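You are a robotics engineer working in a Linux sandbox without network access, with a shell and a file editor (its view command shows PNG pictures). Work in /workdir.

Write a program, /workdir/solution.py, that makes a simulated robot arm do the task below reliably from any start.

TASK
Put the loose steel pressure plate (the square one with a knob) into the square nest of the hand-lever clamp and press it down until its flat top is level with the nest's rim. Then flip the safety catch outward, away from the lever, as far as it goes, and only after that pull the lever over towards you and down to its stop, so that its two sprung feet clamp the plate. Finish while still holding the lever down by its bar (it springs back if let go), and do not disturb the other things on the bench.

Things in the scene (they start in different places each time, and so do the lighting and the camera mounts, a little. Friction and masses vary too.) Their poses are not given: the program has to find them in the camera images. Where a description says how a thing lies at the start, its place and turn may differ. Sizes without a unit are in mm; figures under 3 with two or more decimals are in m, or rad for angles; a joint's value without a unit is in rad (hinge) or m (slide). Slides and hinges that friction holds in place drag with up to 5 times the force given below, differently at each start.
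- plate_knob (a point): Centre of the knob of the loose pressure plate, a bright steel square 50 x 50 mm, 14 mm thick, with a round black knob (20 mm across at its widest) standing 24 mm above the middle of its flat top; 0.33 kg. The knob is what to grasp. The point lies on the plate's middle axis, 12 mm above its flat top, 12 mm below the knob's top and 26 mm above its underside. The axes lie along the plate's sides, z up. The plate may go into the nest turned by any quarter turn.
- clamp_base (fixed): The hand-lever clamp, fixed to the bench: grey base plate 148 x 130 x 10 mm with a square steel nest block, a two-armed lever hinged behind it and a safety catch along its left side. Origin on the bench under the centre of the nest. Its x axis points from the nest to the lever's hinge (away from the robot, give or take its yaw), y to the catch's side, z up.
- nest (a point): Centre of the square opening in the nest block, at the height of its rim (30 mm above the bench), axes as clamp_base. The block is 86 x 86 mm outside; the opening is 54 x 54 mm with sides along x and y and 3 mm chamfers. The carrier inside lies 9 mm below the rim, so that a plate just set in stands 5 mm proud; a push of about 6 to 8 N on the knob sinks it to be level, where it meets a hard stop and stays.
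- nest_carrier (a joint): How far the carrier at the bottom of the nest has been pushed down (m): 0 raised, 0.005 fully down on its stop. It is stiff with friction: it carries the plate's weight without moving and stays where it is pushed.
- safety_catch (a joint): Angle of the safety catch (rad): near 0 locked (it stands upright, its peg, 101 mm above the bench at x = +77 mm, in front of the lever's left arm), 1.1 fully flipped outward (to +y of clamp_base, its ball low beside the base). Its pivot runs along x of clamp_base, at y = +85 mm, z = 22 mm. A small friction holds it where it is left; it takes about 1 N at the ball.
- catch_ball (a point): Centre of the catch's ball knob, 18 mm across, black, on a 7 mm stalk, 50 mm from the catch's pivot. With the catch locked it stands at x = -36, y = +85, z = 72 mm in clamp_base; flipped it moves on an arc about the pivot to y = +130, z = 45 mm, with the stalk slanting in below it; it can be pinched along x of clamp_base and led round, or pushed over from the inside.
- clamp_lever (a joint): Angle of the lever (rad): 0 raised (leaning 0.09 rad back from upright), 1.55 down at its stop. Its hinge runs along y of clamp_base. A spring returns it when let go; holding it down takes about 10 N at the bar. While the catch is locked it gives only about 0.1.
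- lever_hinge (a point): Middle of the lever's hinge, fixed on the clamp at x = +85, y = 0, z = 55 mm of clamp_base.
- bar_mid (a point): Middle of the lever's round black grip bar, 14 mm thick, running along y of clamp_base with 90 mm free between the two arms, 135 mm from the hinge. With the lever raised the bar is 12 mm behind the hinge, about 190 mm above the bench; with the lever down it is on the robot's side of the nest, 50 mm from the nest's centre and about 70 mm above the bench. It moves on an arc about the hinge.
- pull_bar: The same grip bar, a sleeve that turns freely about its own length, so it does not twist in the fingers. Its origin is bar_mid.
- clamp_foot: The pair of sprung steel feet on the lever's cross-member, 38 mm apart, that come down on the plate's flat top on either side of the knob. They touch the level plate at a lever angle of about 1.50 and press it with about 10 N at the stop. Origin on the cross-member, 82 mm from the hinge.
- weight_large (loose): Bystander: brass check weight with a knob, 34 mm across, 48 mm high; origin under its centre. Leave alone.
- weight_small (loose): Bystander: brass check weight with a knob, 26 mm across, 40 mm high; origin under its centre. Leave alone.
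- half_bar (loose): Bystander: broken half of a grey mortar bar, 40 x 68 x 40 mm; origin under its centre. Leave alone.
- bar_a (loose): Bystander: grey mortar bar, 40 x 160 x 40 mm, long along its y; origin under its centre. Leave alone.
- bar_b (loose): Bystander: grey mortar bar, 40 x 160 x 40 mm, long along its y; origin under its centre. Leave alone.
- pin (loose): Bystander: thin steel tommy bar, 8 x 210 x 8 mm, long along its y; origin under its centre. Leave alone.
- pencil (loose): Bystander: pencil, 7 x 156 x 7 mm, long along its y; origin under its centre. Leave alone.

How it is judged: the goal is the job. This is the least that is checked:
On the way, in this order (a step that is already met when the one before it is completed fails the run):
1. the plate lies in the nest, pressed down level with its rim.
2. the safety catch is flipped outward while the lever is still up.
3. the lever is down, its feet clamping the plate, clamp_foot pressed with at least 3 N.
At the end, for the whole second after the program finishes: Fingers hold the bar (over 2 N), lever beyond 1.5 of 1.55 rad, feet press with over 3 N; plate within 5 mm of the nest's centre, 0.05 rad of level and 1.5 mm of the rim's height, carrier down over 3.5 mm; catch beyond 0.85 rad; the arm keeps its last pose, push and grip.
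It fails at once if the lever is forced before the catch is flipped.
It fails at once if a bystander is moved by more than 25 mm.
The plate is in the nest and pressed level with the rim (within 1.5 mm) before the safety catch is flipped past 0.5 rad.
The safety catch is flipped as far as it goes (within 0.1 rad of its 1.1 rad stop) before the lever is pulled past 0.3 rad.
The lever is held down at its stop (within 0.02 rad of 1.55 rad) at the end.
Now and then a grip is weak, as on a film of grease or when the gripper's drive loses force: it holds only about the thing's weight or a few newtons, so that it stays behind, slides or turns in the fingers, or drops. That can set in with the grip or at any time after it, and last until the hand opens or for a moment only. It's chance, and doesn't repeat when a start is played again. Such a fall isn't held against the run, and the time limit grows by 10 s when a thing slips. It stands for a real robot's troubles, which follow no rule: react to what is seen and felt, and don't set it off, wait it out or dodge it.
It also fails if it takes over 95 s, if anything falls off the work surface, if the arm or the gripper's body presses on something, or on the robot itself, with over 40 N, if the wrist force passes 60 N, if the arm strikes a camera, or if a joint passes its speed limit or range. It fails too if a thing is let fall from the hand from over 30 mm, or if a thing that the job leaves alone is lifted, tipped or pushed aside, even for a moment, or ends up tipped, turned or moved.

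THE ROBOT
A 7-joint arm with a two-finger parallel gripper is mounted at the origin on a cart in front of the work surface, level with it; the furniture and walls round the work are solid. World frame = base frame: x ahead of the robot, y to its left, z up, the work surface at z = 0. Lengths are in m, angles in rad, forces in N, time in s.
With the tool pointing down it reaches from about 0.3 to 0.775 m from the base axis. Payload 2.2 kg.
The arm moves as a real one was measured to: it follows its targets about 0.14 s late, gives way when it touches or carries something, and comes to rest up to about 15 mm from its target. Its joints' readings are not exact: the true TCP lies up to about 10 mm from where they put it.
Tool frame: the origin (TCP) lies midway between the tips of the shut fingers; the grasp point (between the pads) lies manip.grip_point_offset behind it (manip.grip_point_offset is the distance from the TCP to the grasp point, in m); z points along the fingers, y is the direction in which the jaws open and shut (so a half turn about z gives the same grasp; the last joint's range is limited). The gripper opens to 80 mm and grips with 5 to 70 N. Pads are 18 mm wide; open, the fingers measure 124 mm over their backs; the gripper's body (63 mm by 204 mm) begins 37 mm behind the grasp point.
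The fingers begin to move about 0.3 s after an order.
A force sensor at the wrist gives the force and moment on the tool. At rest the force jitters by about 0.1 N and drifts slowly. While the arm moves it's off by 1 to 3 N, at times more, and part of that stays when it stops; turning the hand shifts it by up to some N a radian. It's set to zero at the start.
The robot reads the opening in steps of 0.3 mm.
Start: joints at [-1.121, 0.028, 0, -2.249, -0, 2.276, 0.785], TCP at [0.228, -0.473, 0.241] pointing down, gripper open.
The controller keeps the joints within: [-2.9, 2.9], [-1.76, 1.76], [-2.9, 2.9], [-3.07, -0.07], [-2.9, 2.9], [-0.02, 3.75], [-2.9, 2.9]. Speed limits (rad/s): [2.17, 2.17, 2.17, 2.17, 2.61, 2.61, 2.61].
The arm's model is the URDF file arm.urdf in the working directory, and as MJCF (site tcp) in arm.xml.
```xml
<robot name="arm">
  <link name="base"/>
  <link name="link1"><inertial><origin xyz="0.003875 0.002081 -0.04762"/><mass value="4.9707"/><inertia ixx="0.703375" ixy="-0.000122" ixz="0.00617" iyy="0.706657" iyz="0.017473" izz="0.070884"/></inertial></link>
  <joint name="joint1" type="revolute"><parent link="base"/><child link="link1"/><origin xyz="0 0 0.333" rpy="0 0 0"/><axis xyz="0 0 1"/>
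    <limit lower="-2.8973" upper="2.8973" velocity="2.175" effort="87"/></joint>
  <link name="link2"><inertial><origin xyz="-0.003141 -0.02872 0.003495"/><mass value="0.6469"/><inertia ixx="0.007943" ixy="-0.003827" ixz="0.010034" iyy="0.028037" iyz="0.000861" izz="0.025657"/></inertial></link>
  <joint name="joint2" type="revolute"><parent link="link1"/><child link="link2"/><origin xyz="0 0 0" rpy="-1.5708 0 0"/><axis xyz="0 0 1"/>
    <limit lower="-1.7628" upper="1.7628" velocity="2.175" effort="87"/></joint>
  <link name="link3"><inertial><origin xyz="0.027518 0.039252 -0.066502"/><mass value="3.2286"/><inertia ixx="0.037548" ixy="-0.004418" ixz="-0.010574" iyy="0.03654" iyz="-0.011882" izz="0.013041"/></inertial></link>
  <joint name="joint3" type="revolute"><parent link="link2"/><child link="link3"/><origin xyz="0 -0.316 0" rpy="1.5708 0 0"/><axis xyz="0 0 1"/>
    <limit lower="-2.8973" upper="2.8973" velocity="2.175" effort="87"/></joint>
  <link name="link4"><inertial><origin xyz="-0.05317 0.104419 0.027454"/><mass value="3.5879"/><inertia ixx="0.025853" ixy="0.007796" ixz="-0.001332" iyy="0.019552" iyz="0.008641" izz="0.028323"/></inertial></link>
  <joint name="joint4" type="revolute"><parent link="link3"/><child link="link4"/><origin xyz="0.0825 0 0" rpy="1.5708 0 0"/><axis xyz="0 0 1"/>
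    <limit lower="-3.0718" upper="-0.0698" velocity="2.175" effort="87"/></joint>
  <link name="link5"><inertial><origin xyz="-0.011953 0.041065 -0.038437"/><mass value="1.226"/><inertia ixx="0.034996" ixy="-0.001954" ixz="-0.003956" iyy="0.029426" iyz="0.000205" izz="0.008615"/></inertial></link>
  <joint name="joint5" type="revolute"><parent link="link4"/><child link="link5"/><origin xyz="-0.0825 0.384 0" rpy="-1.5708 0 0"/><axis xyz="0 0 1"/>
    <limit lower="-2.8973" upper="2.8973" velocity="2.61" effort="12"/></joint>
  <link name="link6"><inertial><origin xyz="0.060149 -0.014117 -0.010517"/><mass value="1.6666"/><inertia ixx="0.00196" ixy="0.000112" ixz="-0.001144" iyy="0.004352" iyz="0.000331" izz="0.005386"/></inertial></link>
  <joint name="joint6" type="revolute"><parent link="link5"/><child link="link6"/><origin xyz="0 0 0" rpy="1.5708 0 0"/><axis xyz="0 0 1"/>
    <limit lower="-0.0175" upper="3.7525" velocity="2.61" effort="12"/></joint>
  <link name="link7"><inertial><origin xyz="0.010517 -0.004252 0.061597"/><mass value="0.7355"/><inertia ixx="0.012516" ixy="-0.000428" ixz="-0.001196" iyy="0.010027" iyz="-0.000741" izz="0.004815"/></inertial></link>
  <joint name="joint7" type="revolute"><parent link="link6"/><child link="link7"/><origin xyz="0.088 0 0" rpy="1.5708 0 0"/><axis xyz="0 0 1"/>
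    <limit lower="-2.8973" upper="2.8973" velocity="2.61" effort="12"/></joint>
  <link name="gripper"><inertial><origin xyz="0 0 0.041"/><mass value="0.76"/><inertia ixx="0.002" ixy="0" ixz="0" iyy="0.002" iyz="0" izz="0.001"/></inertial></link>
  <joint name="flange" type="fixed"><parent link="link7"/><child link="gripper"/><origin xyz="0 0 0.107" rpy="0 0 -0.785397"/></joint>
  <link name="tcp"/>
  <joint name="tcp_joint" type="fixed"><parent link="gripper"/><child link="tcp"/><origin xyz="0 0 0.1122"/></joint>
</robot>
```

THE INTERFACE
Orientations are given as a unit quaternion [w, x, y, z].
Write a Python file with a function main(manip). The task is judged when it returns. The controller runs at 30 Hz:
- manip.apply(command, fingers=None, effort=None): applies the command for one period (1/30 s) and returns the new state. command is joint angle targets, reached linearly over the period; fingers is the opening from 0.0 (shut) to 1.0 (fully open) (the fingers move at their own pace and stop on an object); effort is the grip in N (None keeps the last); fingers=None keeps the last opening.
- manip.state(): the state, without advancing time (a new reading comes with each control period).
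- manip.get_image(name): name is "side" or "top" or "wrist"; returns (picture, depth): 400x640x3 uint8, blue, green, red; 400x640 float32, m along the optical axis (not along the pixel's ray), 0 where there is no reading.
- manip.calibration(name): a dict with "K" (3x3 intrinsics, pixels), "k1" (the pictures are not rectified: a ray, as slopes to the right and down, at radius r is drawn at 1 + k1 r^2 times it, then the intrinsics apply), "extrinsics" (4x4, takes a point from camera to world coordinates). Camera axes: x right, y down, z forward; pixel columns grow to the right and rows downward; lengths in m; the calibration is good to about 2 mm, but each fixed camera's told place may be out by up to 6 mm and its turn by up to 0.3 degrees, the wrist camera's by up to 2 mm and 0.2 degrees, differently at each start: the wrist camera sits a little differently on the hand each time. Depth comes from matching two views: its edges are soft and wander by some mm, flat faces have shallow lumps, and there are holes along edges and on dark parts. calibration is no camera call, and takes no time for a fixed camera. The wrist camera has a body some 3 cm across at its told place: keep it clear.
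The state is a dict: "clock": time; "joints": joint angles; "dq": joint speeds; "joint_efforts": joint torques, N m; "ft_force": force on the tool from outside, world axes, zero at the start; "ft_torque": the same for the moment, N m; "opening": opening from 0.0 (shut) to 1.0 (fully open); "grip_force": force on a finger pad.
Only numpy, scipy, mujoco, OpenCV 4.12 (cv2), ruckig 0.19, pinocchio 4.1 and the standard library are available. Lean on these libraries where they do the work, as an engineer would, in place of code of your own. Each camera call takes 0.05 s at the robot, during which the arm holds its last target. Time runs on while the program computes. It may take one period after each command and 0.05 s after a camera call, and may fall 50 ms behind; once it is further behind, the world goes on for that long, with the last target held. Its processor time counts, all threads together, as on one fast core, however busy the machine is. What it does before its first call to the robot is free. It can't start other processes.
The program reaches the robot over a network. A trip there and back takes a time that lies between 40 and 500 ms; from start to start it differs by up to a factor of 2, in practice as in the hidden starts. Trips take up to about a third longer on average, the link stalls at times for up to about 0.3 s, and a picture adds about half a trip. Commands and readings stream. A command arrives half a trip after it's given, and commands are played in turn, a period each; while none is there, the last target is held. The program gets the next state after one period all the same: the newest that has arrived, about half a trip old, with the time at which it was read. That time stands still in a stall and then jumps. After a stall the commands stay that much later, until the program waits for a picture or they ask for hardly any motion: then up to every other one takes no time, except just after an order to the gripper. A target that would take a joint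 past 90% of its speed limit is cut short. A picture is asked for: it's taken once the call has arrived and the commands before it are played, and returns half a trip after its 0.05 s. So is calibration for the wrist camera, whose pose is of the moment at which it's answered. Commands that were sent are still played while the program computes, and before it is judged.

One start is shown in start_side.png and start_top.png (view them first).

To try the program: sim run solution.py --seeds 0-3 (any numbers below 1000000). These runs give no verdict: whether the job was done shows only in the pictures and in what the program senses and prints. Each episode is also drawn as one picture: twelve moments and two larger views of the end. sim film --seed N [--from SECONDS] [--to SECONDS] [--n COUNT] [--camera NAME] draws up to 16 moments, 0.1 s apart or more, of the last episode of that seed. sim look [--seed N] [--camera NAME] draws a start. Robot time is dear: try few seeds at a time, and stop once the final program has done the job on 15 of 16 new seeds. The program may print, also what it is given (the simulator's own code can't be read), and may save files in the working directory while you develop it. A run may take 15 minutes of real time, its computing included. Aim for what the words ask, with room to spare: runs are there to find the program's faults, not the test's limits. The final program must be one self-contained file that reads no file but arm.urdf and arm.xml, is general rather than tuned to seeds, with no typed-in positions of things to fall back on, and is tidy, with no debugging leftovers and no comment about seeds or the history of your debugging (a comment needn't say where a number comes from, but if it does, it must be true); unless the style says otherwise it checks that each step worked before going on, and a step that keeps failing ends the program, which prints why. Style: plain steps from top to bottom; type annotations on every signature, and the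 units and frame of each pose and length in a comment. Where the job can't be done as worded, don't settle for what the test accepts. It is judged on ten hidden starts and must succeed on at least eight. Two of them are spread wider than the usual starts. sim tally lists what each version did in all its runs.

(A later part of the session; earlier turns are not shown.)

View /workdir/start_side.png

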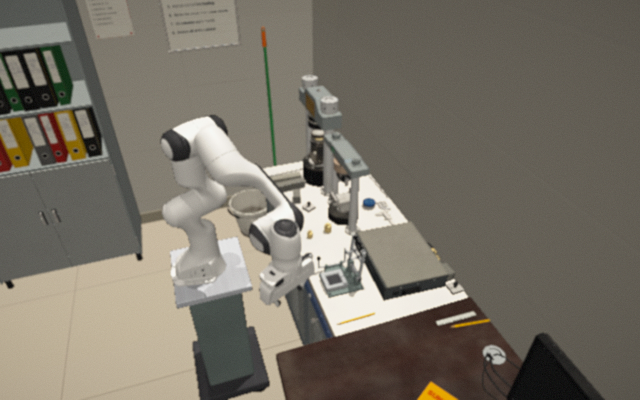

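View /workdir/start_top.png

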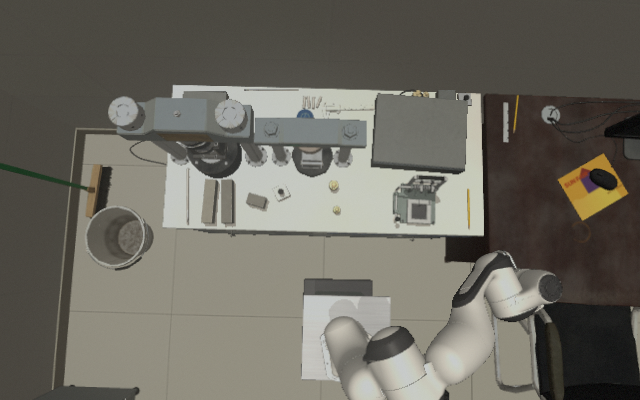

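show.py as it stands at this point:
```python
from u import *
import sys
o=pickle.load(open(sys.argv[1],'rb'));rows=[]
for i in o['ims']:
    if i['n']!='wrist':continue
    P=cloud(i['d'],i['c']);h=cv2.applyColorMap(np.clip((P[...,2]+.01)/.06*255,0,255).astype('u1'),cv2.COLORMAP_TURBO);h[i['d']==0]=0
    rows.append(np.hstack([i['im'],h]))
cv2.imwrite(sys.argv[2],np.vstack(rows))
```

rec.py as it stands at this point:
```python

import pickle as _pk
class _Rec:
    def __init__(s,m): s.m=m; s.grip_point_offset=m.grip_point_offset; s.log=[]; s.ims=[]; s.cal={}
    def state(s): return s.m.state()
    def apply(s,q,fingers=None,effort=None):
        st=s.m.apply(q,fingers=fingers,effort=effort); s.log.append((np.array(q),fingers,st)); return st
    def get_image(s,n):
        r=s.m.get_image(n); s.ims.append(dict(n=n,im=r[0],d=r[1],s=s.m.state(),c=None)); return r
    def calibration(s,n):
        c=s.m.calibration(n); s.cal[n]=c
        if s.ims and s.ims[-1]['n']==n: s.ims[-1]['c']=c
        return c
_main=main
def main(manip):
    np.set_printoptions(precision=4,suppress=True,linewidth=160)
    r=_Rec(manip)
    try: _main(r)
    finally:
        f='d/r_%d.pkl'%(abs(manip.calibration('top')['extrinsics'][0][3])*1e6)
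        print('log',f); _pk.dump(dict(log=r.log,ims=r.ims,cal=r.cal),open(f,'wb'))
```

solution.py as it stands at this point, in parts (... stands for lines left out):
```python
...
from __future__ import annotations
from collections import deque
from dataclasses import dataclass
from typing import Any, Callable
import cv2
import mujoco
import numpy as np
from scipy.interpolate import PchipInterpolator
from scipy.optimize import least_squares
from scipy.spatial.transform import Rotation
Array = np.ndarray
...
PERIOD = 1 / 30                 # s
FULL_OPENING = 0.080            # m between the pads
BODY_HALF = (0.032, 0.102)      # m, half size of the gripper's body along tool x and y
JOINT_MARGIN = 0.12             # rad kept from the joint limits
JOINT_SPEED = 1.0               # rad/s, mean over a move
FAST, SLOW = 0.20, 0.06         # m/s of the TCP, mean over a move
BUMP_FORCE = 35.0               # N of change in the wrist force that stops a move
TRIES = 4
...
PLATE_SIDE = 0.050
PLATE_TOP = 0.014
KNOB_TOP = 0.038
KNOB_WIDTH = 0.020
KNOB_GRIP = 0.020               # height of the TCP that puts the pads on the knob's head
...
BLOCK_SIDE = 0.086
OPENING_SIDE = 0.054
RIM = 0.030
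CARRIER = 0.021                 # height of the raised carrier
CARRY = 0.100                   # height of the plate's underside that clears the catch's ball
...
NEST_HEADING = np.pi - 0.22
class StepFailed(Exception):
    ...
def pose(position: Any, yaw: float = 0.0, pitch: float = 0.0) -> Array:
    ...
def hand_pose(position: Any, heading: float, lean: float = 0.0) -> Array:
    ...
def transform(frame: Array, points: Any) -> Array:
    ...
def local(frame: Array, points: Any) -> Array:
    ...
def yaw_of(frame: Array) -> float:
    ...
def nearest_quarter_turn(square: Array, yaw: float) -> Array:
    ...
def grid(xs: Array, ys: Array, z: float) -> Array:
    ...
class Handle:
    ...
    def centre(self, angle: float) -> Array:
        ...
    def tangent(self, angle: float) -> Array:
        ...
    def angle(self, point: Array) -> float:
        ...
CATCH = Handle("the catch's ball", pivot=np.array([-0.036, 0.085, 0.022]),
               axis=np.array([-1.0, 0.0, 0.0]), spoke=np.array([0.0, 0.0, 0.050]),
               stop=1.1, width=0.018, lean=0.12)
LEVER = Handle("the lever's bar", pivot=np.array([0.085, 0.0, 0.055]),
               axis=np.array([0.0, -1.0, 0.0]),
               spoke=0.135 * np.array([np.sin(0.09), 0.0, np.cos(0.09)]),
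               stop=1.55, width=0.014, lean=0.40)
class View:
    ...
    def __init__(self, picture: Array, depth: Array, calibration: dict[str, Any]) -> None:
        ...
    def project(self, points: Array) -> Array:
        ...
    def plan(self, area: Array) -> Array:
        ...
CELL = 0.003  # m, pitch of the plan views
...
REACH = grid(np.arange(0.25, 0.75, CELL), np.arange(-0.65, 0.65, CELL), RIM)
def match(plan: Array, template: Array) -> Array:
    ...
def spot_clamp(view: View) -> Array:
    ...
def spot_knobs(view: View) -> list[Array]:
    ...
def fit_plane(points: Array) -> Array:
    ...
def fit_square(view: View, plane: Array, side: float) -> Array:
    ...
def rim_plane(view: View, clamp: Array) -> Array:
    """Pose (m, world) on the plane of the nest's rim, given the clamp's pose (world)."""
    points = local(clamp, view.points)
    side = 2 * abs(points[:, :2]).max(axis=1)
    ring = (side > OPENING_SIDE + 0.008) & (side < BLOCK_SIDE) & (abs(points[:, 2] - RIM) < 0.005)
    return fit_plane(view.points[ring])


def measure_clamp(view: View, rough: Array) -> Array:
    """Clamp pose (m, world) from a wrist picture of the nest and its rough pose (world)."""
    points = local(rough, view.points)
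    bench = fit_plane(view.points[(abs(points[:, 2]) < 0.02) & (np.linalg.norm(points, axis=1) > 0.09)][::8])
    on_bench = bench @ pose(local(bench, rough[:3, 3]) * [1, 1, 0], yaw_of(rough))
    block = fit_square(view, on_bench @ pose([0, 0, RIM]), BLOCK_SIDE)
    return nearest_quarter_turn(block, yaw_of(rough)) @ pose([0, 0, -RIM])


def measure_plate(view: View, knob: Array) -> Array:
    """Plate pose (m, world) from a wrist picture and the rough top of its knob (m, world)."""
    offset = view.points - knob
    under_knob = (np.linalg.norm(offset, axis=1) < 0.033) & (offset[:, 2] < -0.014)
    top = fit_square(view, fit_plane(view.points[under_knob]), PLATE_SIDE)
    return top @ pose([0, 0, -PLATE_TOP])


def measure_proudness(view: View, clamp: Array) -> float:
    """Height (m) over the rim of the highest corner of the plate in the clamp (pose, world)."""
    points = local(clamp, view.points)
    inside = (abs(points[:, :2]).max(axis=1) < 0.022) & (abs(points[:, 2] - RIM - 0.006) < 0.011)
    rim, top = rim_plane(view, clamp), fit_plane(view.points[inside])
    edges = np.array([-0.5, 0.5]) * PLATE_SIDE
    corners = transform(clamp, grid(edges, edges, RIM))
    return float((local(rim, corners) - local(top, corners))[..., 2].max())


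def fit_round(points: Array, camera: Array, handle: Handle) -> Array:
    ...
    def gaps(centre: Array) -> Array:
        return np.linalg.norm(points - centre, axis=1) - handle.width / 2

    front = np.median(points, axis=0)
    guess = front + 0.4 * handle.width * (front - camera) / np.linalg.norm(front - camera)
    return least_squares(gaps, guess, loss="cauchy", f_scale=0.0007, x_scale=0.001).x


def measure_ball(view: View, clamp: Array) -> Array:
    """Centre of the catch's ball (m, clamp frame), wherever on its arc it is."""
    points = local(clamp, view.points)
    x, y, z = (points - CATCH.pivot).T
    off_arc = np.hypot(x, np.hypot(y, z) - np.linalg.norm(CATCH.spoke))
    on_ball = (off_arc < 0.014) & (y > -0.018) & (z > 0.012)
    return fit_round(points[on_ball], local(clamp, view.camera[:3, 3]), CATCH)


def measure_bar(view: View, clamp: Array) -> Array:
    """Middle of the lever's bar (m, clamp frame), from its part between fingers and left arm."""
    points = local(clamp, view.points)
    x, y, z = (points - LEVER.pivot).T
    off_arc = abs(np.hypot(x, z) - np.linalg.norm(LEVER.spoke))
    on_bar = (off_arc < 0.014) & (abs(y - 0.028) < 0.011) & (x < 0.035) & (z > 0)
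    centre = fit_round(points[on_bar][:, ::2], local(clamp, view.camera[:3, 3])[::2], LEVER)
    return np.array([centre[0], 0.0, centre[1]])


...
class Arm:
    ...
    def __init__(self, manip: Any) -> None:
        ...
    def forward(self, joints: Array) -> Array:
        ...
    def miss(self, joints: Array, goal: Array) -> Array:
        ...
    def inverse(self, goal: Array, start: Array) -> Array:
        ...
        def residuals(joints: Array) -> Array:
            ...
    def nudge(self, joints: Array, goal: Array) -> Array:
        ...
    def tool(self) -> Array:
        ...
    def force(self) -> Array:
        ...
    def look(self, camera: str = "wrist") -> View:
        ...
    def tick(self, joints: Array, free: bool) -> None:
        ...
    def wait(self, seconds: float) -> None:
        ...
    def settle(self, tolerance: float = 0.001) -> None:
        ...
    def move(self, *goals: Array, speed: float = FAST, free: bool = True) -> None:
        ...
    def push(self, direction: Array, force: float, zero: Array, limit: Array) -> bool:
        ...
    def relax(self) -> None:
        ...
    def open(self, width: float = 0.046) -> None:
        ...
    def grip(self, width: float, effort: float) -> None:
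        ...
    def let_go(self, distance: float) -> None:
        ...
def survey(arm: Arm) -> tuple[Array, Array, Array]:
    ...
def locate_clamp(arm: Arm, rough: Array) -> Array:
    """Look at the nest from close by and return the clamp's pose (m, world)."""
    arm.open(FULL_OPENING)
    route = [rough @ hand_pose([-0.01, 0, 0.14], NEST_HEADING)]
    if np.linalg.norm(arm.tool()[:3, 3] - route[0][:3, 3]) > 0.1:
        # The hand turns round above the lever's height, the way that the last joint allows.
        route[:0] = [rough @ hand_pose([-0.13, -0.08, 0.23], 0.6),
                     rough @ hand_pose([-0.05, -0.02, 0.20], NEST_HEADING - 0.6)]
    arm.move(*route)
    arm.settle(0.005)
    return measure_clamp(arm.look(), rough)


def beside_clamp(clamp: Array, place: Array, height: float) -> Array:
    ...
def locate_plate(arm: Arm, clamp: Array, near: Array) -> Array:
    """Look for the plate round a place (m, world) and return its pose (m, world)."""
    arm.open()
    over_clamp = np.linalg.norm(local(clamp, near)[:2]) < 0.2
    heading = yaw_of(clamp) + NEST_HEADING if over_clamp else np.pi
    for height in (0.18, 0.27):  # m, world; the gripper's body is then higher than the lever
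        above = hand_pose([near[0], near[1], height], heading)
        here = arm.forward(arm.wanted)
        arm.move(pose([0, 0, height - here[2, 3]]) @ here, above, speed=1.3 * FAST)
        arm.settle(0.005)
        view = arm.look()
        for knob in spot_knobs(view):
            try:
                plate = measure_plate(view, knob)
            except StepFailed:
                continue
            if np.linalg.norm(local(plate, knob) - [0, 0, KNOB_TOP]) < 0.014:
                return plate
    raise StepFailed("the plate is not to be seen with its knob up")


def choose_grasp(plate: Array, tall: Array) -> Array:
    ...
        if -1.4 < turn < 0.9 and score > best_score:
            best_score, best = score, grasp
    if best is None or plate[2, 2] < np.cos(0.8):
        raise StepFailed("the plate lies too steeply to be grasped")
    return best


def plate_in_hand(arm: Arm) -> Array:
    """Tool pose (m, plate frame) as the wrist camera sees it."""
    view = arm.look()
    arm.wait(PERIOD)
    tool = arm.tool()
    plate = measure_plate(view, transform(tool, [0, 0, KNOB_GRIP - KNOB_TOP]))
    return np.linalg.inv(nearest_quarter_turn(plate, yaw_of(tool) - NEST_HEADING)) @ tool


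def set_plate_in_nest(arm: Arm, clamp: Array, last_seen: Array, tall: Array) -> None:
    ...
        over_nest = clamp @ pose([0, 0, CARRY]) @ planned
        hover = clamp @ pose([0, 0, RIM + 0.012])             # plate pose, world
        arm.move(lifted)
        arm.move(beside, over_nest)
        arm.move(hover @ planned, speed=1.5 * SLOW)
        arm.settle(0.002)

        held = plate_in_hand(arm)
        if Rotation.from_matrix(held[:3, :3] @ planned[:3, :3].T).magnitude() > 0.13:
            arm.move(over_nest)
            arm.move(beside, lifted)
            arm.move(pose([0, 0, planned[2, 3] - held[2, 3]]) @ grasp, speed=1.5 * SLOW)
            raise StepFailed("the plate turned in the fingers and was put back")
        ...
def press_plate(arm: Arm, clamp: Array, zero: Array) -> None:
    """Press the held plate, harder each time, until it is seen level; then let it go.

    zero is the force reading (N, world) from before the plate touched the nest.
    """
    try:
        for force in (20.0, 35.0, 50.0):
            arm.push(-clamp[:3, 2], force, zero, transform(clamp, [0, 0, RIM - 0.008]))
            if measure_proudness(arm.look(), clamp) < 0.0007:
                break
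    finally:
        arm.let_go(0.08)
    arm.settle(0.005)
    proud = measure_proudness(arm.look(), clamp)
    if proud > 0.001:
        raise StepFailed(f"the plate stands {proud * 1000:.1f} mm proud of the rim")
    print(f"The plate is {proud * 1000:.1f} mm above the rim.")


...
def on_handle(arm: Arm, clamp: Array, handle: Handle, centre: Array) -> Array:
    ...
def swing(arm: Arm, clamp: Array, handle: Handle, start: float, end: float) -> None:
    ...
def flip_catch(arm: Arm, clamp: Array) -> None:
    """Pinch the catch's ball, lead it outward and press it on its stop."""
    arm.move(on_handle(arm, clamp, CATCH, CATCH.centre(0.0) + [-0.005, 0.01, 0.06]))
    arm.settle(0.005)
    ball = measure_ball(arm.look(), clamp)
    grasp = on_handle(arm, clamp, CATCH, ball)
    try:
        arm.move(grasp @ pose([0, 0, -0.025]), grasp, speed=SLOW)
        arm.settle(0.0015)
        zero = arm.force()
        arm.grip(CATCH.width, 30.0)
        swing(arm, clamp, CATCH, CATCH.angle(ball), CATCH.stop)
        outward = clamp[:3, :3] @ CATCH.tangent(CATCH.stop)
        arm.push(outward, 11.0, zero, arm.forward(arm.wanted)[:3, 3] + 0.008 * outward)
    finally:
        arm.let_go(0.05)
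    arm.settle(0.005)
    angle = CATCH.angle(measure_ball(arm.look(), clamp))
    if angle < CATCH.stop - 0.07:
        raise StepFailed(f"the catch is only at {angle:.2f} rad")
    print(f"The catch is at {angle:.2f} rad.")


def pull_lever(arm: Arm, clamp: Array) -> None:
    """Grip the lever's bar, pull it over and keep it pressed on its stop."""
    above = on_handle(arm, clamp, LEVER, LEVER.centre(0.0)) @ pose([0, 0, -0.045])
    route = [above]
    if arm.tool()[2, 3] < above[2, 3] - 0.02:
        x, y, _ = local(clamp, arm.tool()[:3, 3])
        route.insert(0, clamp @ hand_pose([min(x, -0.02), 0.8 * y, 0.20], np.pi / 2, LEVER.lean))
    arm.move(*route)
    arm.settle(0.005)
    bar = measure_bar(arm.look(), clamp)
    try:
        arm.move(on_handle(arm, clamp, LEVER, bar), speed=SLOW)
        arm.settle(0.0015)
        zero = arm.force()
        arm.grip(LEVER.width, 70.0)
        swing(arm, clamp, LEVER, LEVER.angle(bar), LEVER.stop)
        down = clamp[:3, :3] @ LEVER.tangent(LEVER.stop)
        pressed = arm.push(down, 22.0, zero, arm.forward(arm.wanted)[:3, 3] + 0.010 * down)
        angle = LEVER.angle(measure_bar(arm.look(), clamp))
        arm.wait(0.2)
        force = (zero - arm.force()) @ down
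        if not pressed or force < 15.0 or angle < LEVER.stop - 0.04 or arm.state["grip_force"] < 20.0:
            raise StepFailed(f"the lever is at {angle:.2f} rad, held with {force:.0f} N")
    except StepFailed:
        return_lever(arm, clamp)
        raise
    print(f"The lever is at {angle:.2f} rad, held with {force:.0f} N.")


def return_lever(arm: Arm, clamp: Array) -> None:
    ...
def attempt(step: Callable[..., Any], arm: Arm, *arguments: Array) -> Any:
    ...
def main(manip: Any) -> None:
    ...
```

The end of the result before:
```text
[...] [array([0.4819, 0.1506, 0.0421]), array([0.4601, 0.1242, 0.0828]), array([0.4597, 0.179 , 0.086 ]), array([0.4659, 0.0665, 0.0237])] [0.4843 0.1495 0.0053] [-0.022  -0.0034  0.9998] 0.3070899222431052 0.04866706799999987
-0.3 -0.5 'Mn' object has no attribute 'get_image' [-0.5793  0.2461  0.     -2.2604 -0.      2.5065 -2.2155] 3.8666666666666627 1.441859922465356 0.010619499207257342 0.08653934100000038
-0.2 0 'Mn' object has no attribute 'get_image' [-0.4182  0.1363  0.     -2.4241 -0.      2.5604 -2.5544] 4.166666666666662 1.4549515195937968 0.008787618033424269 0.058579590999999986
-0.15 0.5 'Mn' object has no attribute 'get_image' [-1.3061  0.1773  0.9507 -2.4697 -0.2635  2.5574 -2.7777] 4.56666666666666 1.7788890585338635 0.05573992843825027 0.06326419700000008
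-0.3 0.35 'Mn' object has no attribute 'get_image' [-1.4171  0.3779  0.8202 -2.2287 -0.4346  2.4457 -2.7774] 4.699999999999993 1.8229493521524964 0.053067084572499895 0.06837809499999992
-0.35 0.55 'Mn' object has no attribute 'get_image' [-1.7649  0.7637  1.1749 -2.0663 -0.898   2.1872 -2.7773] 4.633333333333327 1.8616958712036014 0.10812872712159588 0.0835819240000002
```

```bash
cd /workdir; cat > dbg.py <<'E'

def _wrap(cls,name):
    f=getattr(cls,name)
    def g(s,*a,**k):
        t=s.state['clock']
        try:
            r=None;r=f(s,*a,**k);return r
        finally:
            m=s.miss(s.state['joints'],s.forward(s.wanted))*1000
            _L.append('%5.1f-%5.1f %-7s %s miss %s F %s open %.1f grip %.0f %s'%(t,s.state['clock'],name,(s.tool()[:3,3]*1000).round(1),m.round(1),s.force().round(1),s.state['opening']*80,s.state['grip_force'],r))
    setattr(cls,name,g)
_L=[]
for _n in ('move','settle','push','grip','relax'):_wrap(Arm,_n)
def _wf(name):
    f=globals()[name]
    def g(*a,**k):
        r=f(*a,**k);_L.append('   %s %s'%(name,(r[:3,3],r[:3,2],round(yaw_of(r),3)) if np.ndim(r)==2 else r));return r
    globals()[name]=g
for _n in ('measure_clamp','measure_plate','plate_in_hand','measure_proudness','measure_ball','measure_bar'):_wf(_n)
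E
sed -i "s|print('log',f);|print('log',f); open(f[:-3]+'txt','w').write('\\\\n'.join(_L)+'\\\\n');|" rec.py
cat > go <<'E'
cat solution.py $2 dbg.py rec.py > t.py; sim run t.py --seeds $1
E
sed -i 's|/.06\*255|/.1*255|; s|cv2.imwrite.*|rows+=[rows[0]*0]*(len(rows)%2);cv2.imwrite(sys.argv[2],cv2.resize(np.vstack([np.hstack(rows[i:i+2]) for i in range(0,len(rows),2)]),None,fx=.75,fy=.75,interpolation=cv2.INTER_AREA))|' show.py
sh go 0; cat d/r_310412.txt; python show.py d/r_310412.pkl a.png
```

View /workdir/a.png

```text
seed 0: ran (83.97 s, 0.15 s of it while the program computed)
  peaks (forces smoothed over 0.04 s; joint_speed as a share of its limit): {'wrist_N': 20.53, 'joint_speed': 0.55}
  printed:
    15.8 s, set plate in nest: poor grip: 19 mm wide with 21 N.
    36.0 s, set plate in nest: the plate caught on the rim.
    The plate is 0.2 mm above the rim.
    The catch is at 1.09 rad.
    The lever is at 1.57 rad, held with 20 N.
    log d/r_310412.pkl
seed 0 drawn, picture: /workdir/pics/film_7_0.png
1 run
  0.2-  3.7 move    [ 439.7 -304.   144.9] miss [ 4.8  1.9 -4.9 -4.1 -6.2 84.2] F [  1.1 -16.9  -0.9] open 79.9 grip 0 None
  3.7-  4.5 settle  [ 446.1 -303.5  142.2] miss [-1.7  1.5 -2.2  0.4  0.9  0.7] F [  2.  -16.5  -0.3] open 79.9 grip 0 None
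   measure_clamp (array([ 0.4593, -0.3049,  0.007 ]), array([-0.0111,  0.0128,  0.9999]), -0.278)
  4.9-  7.8 move    [473.6 299.8 182.3] miss [ -5.1  50.   -2.3 -11.   13.1  32.7] F [  5.9 -12.8  -0.4] open 45.9 grip 0 None
  7.8-  9.3 settle  [467.4 350.7 180.7] miss [ 1.1 -0.9 -0.7  1.2 -1.2  1.5] F [  5.7 -13.8  -0.1] open 45.9 grip 0 None
   measure_plate (array([0.469 , 0.355 , 0.0071]), array([-0.02  , -0.0082,  0.9998]), 1.03)
  9.3- 10.6 move    [468.7 354.8  70.3] miss [  -0.8   -0.2   -8.2    6.8   -6.7 -109.6] F [  1.2 -17.4  -0.6] open 45.9 grip 0 None
 10.6- 11.5 move    [467.3 354.1  40.8] miss [  1.3   0.8 -13.7  -0.3   1.3  -1.1] F [ -0.3 -17.4  -0.9] open 45.9 grip 0 None
 11.5- 13.0 settle  [469.3 355.6  26.1] miss [-0.7 -0.7  1.1  0.4  1.7  0.6] F [  0.  -17.4   0.2] open 45.9 grip 0 None
 13.0- 13.9 grip    [469.4 355.7  26.1] miss [-0.8 -0.8  1.1  0.3  1.9  0.5] F [ -0.1 -17.3  -0.7] open 18.6 grip 21 None
 14.3- 14.7 relax   [469.4 355.7  26. ] miss [ 0. -0. -0. -0.  0. -0.] F [ -0.3 -17.6  -0.1] open 19.0 grip 19 None
 15.3- 15.8 move    [471.1 356.9  35.9] miss [-2.6 -1.6 30.1 -1.2  1.8  0.1] F [ -0.1 -17.1  -0.8] open 45.9 grip 0 None
 15.8- 17.3 move    [462.5 349.5 172.5] miss [  6.8   6.1   7.5   6.6   6.8 175.9] F [  3.9 -15.   -0.2] open 45.9 grip 0 None
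 17.3- 18.4 settle  [467.8 355.6 183.7] miss [ 1.5  0.1 -3.7 -0.3 -0.7 -3.5] F [  5.3 -13.9   0. ] open 45.9 grip 0 None
   measure_plate (array([0.4698, 0.3568, 0.0063]), array([-0.0174, -0.0154,  0.9997]), 1.052)
 18.4- 19.7 move    [470.3 356.9  72.3] miss [  -1.5   -0.9  -11.     5.5   -6.5 -119.4] F [  0.5 -17.1  -0.8] open 45.9 grip 0 None
 19.7- 20.5 move    [468.4 355.7  42.4] miss [  1.1   0.8 -16.1  -2.3   0.4  -1.7] F [  0.1 -17.2   0.1] open 45.9 grip 0 None
 20.5- 22.0 settle  [470.2 357.4  25.2] miss [-0.7 -0.9  1.1 -2.4  0.2  3.4] F [  0.1 -17.1  -0.1] open 45.9 grip 0 None
 22.0- 23.0 grip    [470.2 357.5  25.2] miss [-0.8 -1.   1.1 -2.5  0.3  3.4] F [  0.5 -16.9  -0.7] open 18.0 grip 60 None
 23.0- 23.7 move    [476.9 362.8  82.3] miss [-7.4 -6.3 36.3 -2.6 -0.7  3. ] F [ -0.2 -16.9  -2.1] open 18.0 grip 60 None
 23.7- 27.3 move    [ 441.1 -290.7  129. ] miss [ 16.9 -12.7  -2.    1.3 -18.3   3.6] F [  2.3 -17.   -3.8] open 18.0 grip 60 None
 27.3- 28.2 move    [ 461.9 -309.7   94. ] miss [ -3.3   5.6 -25.  -10.9  -5.1  -5.4] F [  2.1 -16.7  -3.5] open 18.0 grip 60 None
 28.2- 29.7 settle  [ 457.9 -307.8   62.3] miss [ 0.7  3.7  6.7  3.7  7.4 15.3] F [  1.9 -16.6  -3.5] open 18.0 grip 60 None
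   measure_plate (array([ 0.4549, -0.3057,  0.0554]), array([-0.013 ,  0.0234,  0.9996]), 1.226)
   plate_in_hand (array([ 0.0016, -0.0008,  0.0186]), array([ 0.0019,  0.0083, -1.    ]), 2.972)
 30.1- 30.9 move    [ 455.7 -302.    72.8] miss [  4.3  -3.4 -13.2   4.3  -3.9  24.4] F [  2.1 -16.8  -2.6] open 18.0 grip 60 None
 30.9- 32.4 settle  [ 462.4 -309.8   57.3] miss [-2.4  4.4  2.3  6.7  0.9 -5. ] F [  2.5 -16.2  -3.1] open 18.0 grip 60 None
 32.4- 33.3 move    [ 461.7 -306.2   54.7] miss [-1.5  0.7 -8.1 -2.3 -0.4  0.5] F [  2.1 -16.1  -1.1] open 18.0 grip 60 None
 33.3- 34.1 push    [ 460.6 -305.5   53.1] miss [-2.3 -0.2 -9.8 -1.4  2.7  2.4] F [  0.3 -15.7   4.6] open 18.0 grip 60 True
 34.5- 34.9 relax   [ 460.3 -305.4   52.8] miss [ 0.  0.  0. -0.  0.  0.] F [  0.5 -15.6   5.5] open 18.0 grip 60 None
 35.5- 36.0 move    [ 461.4 -306.    62.7] miss [-1.8  0.8 30.1 -0.1  0.2 -0.1] F [  2.5 -16.4  -0.5] open 45.9 grip 0 None
 36.0- 36.7 move    [ 462.  -305.8  167.9] miss [ -1.4   0.3  12.1   4.9  22.5 -48.5] F [  2.2 -16.4   1.2] open 45.9 grip 0 None
 36.7- 38.0 settle  [ 460.3 -305.8  180.5] miss [ 0.3  0.3 -0.5 -0.1  0.2  2. ] F [  2.2 -16.6  -0.1] open 45.9 grip 0 None
   measure_plate (array([ 0.4637, -0.3072,  0.0332]), array([-0.1985,  0.0611,  0.9782]), 1.32)
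 38.0- 39.0 move    [ 455.  -302.8  111.4] miss [ -2.2  -1.  -24.4 -31.8 -43.4   3.9] F [  2.3 -16.2   0.1] open 45.9 grip 0 None
 39.0- 39.8 move    [ 453.4 -302.5   68.8] miss [  6.4  -3.5 -16.1  -7.2  -5.2  -2.1] F [  1.8 -16.8   0.7] open 45.9 grip 0 None
 39.8- 40.8 settle  [ 460.  -306.5   52. ] miss [-0.2  0.5  0.8  0.7 -0.5  0.1] F [  2.1 -16.3   1.2] open 45.9 grip 0 None
 40.8- 41.8 grip    [ 460.2 -306.4   51.5] miss [-0.5  0.4  1.2  0.7 -0.3  0.2] F [  1.6 -16.3   1.7] open 18.0 grip 60 None
 41.8- 42.4 move    [ 470.  -306.6   85.4] miss [-10.2   0.6  41.3  -3.3   6.  -16.2] F [  2.7 -16.3  -2.3] open 18.0 grip 60 None
 42.4- 43.0 move    [ 456.1 -299.9  114. ] miss [  1.9  -3.4  13.   -4.8  37.9 -11.6] F [  2.2 -15.9  -3.1] open 18.0 grip 60 None
 43.0- 43.9 move    [ 454.9 -301.1   84. ] miss [  3.7  -2.9 -15.   -0.7   0.6   0.3] F [  2.4 -16.8  -3.5] open 18.0 grip 60 None
 43.9- 45.4 settle  [ 460.5 -305.1   67.4] miss [-1.9  1.1  1.6 -1.1 -1.2  1.3] F [  2.  -16.7  -3.2] open 18.0 grip 60 None
   measure_plate (array([ 0.4586, -0.3033,  0.0478]), array([-0.006 ,  0.0132,  0.9999]), 1.28)
   plate_in_hand (array([ 0.0028, -0.0015,  0.0195]), array([ 0.0045,  0.0022, -1.    ]), 2.933)
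 45.7- 46.6 move    [ 460.5 -305.1   65.3] miss [ 0.5 -1.3 -4.7  2.1 -1.9 12.4] F [  2.  -16.4  -2.7] open 18.0 grip 60 None
 46.6- 48.1 settle  [ 459.3 -305.7   60.3] miss [ 1.6 -0.6  0.2  2.6 -1.7 -4. ] F [  2.3 -16.5  -3.1] open 18.0 grip 60 None
 48.1- 49.0 move    [ 460.8 -306.7   49.7] miss [ 0.3  0.2 -2.2 -0.8 -0.1  1. ] F [  2.3 -16.8  -2.9] open 18.0 grip 60 None
 49.0- 50.6 push    [ 460.9 -307.    46.6] miss [ -5.5   4.5 -10.2  -0.9  -0.4   1. ] F [ -1.1 -13.8   5.9] open 18.0 grip 60 True
 50.6- 52.1 push    [ 460.9 -307.    41.5] miss [-12.   10.2 -25.1  10.5  17.2   1.1] F [ -1.4 -13.   17.5] open 18.0 grip 60 True
   measure_proudness 7.940368418736846e-05
 52.1- 52.8 relax   [ 461.  -307.    41.7] miss [-0.1  0.1 -0.2  0.9  1.3 -0. ] F [ -0.4 -13.8   9.8] open 18.0 grip 60 None
 53.4- 54.1 move    [ 465.  -309.7   89.9] miss [-6.7  4.6 31.6 -0.6 -1.4  0. ] F [  2.7 -17.2   0.5] open 45.9 grip 0 None
 54.1- 55.3 settle  [ 458.9 -305.7  122.3] miss [-0.6  0.6 -0.9  4.   5.2  0.1] F [  2.4 -16.5   0.2] open 45.9 grip 0 None
   measure_proudness 0.00022737755479254674
 55.3- 57.3 move    [ 444.1 -206.   128.9] miss [  1.5   5.1  -0.1   8.   -8.7 -74.2] F [ -8.4 -14.3  -0.1] open 45.9 grip 0 None
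 57.3- 57.7 settle  [ 443.6 -203.   129.5] miss [  2.    2.   -0.7   1.1  -1.6 -14.8] F [ -8.6 -14.2  -0.7] open 45.9 grip 0 None
   measure_ball [-0.0339  0.0872  0.0724]
 57.7- 59.2 move    [ 446.2 -207.1   82. ] miss [  4.7  -4.1 -12.7  -1.   -2.8  11. ] F [ -8.6 -13.8  -0.7] open 45.9 grip 0 None
 59.2- 60.1 settle  [ 451.7 -210.5   68.4] miss [-0.8 -0.7  0.9  0.4 -0.6 -1.5] F [ -8.1 -13.8  -0.6] open 45.9 grip 0 None
 60.1- 61.1 grip    [ 450.3 -210.2   67.4] miss [ 0.6 -1.   1.9 -1.  -4.1 -1.7] F [-13.4 -10.9   5.4] open 16.6 grip 30 None
 61.1- 62.2 move    [ 457.1 -187.9   60.5] miss [  5.8  17.1 -18.8  -0.7   4.6  -7.5] F [-15.9 -14.   10.9] open 16.6 grip 30 None
 62.2- 65.9 push    [ 463.4 -167.6   38.6] miss [ -5.8  14.6 -12.5   6.   25.6  -9.3] F [ -9.9 -17.1   8.6] open 16.6 grip 30 True
 65.9- 66.3 relax   [ 463.4 -167.7   38.6] miss [-0.   0.1 -0.   0.3  0.2  0.2] F [-10.5 -15.5   8.6] open 16.6 grip 30 None
 66.9- 67.4 move    [ 464.8 -167.9   46.1] miss [-8.9  2.8 41.8 -1.8 -2.   0. ] F [ -8.3 -14.   -1.7] open 45.9 grip 0 None
 67.4- 68.7 settle  [ 453.9 -165.4   89.3] miss [ 1.9  0.3 -1.3  3.   3.3  2. ] F [ -8.2 -14.   -0.7] open 45.9 grip 0 None
   measure_ball [-0.0337  0.1306  0.0455]
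 68.7- 70.7 move    [ 511.8 -290.1  230.2] miss [ 24.8 -34.7   0.7   4.    3.5   0.9] F [ -7.6 -14.8  -2. ] open 45.9 grip 0 None
 70.7- 72.1 settle  [ 536.8 -325.9  230.9] miss [-0.2  1.1 -0.  -1.9  0.4 -0.1] F [ -7.6 -14.3  -1.9] open 45.9 grip 0 None
   measure_bar [0.0982 0.     0.1895]
 72.1- 73.4 move    [ 550.  -331.2  195.9] miss [ 5.   0.8 -6.1 -3.2 -4.   0.8] F [ -7.8 -14.6  -2.2] open 45.9 grip 0 None
 73.4- 74.4 settle  [ 555.6 -330.4  190.9] miss [-0.6 -0.1 -1.1 -0.6  1.3 -0.6] F [ -7.9 -14.3  -1.9] open 45.9 grip 0 None
 74.4- 75.5 grip    [ 554.9 -330.7  188.8] miss [ 0.1  0.2  1.  -0.5 -1.1  0.5] F [-12.2 -11.5   1.4] open 13.0 grip 70 None
 75.5- 79.3 move    [ 415.6 -289.6   76.6] miss [-1.  -1.9 -8.3 -1.9  4.1 -0.6] F [ -7.3 -13.4   0.3] open 13.0 grip 70 None
 79.3- 82.0 push    [ 414.1 -289.1   64.9] miss [-14.7   8.1 -37.7  10.   50.9  73.9] F [ -8.1 -13.4  18.2] open 13.0 grip 72 True
   measure_bar [-0.05    0.      0.0676]
```

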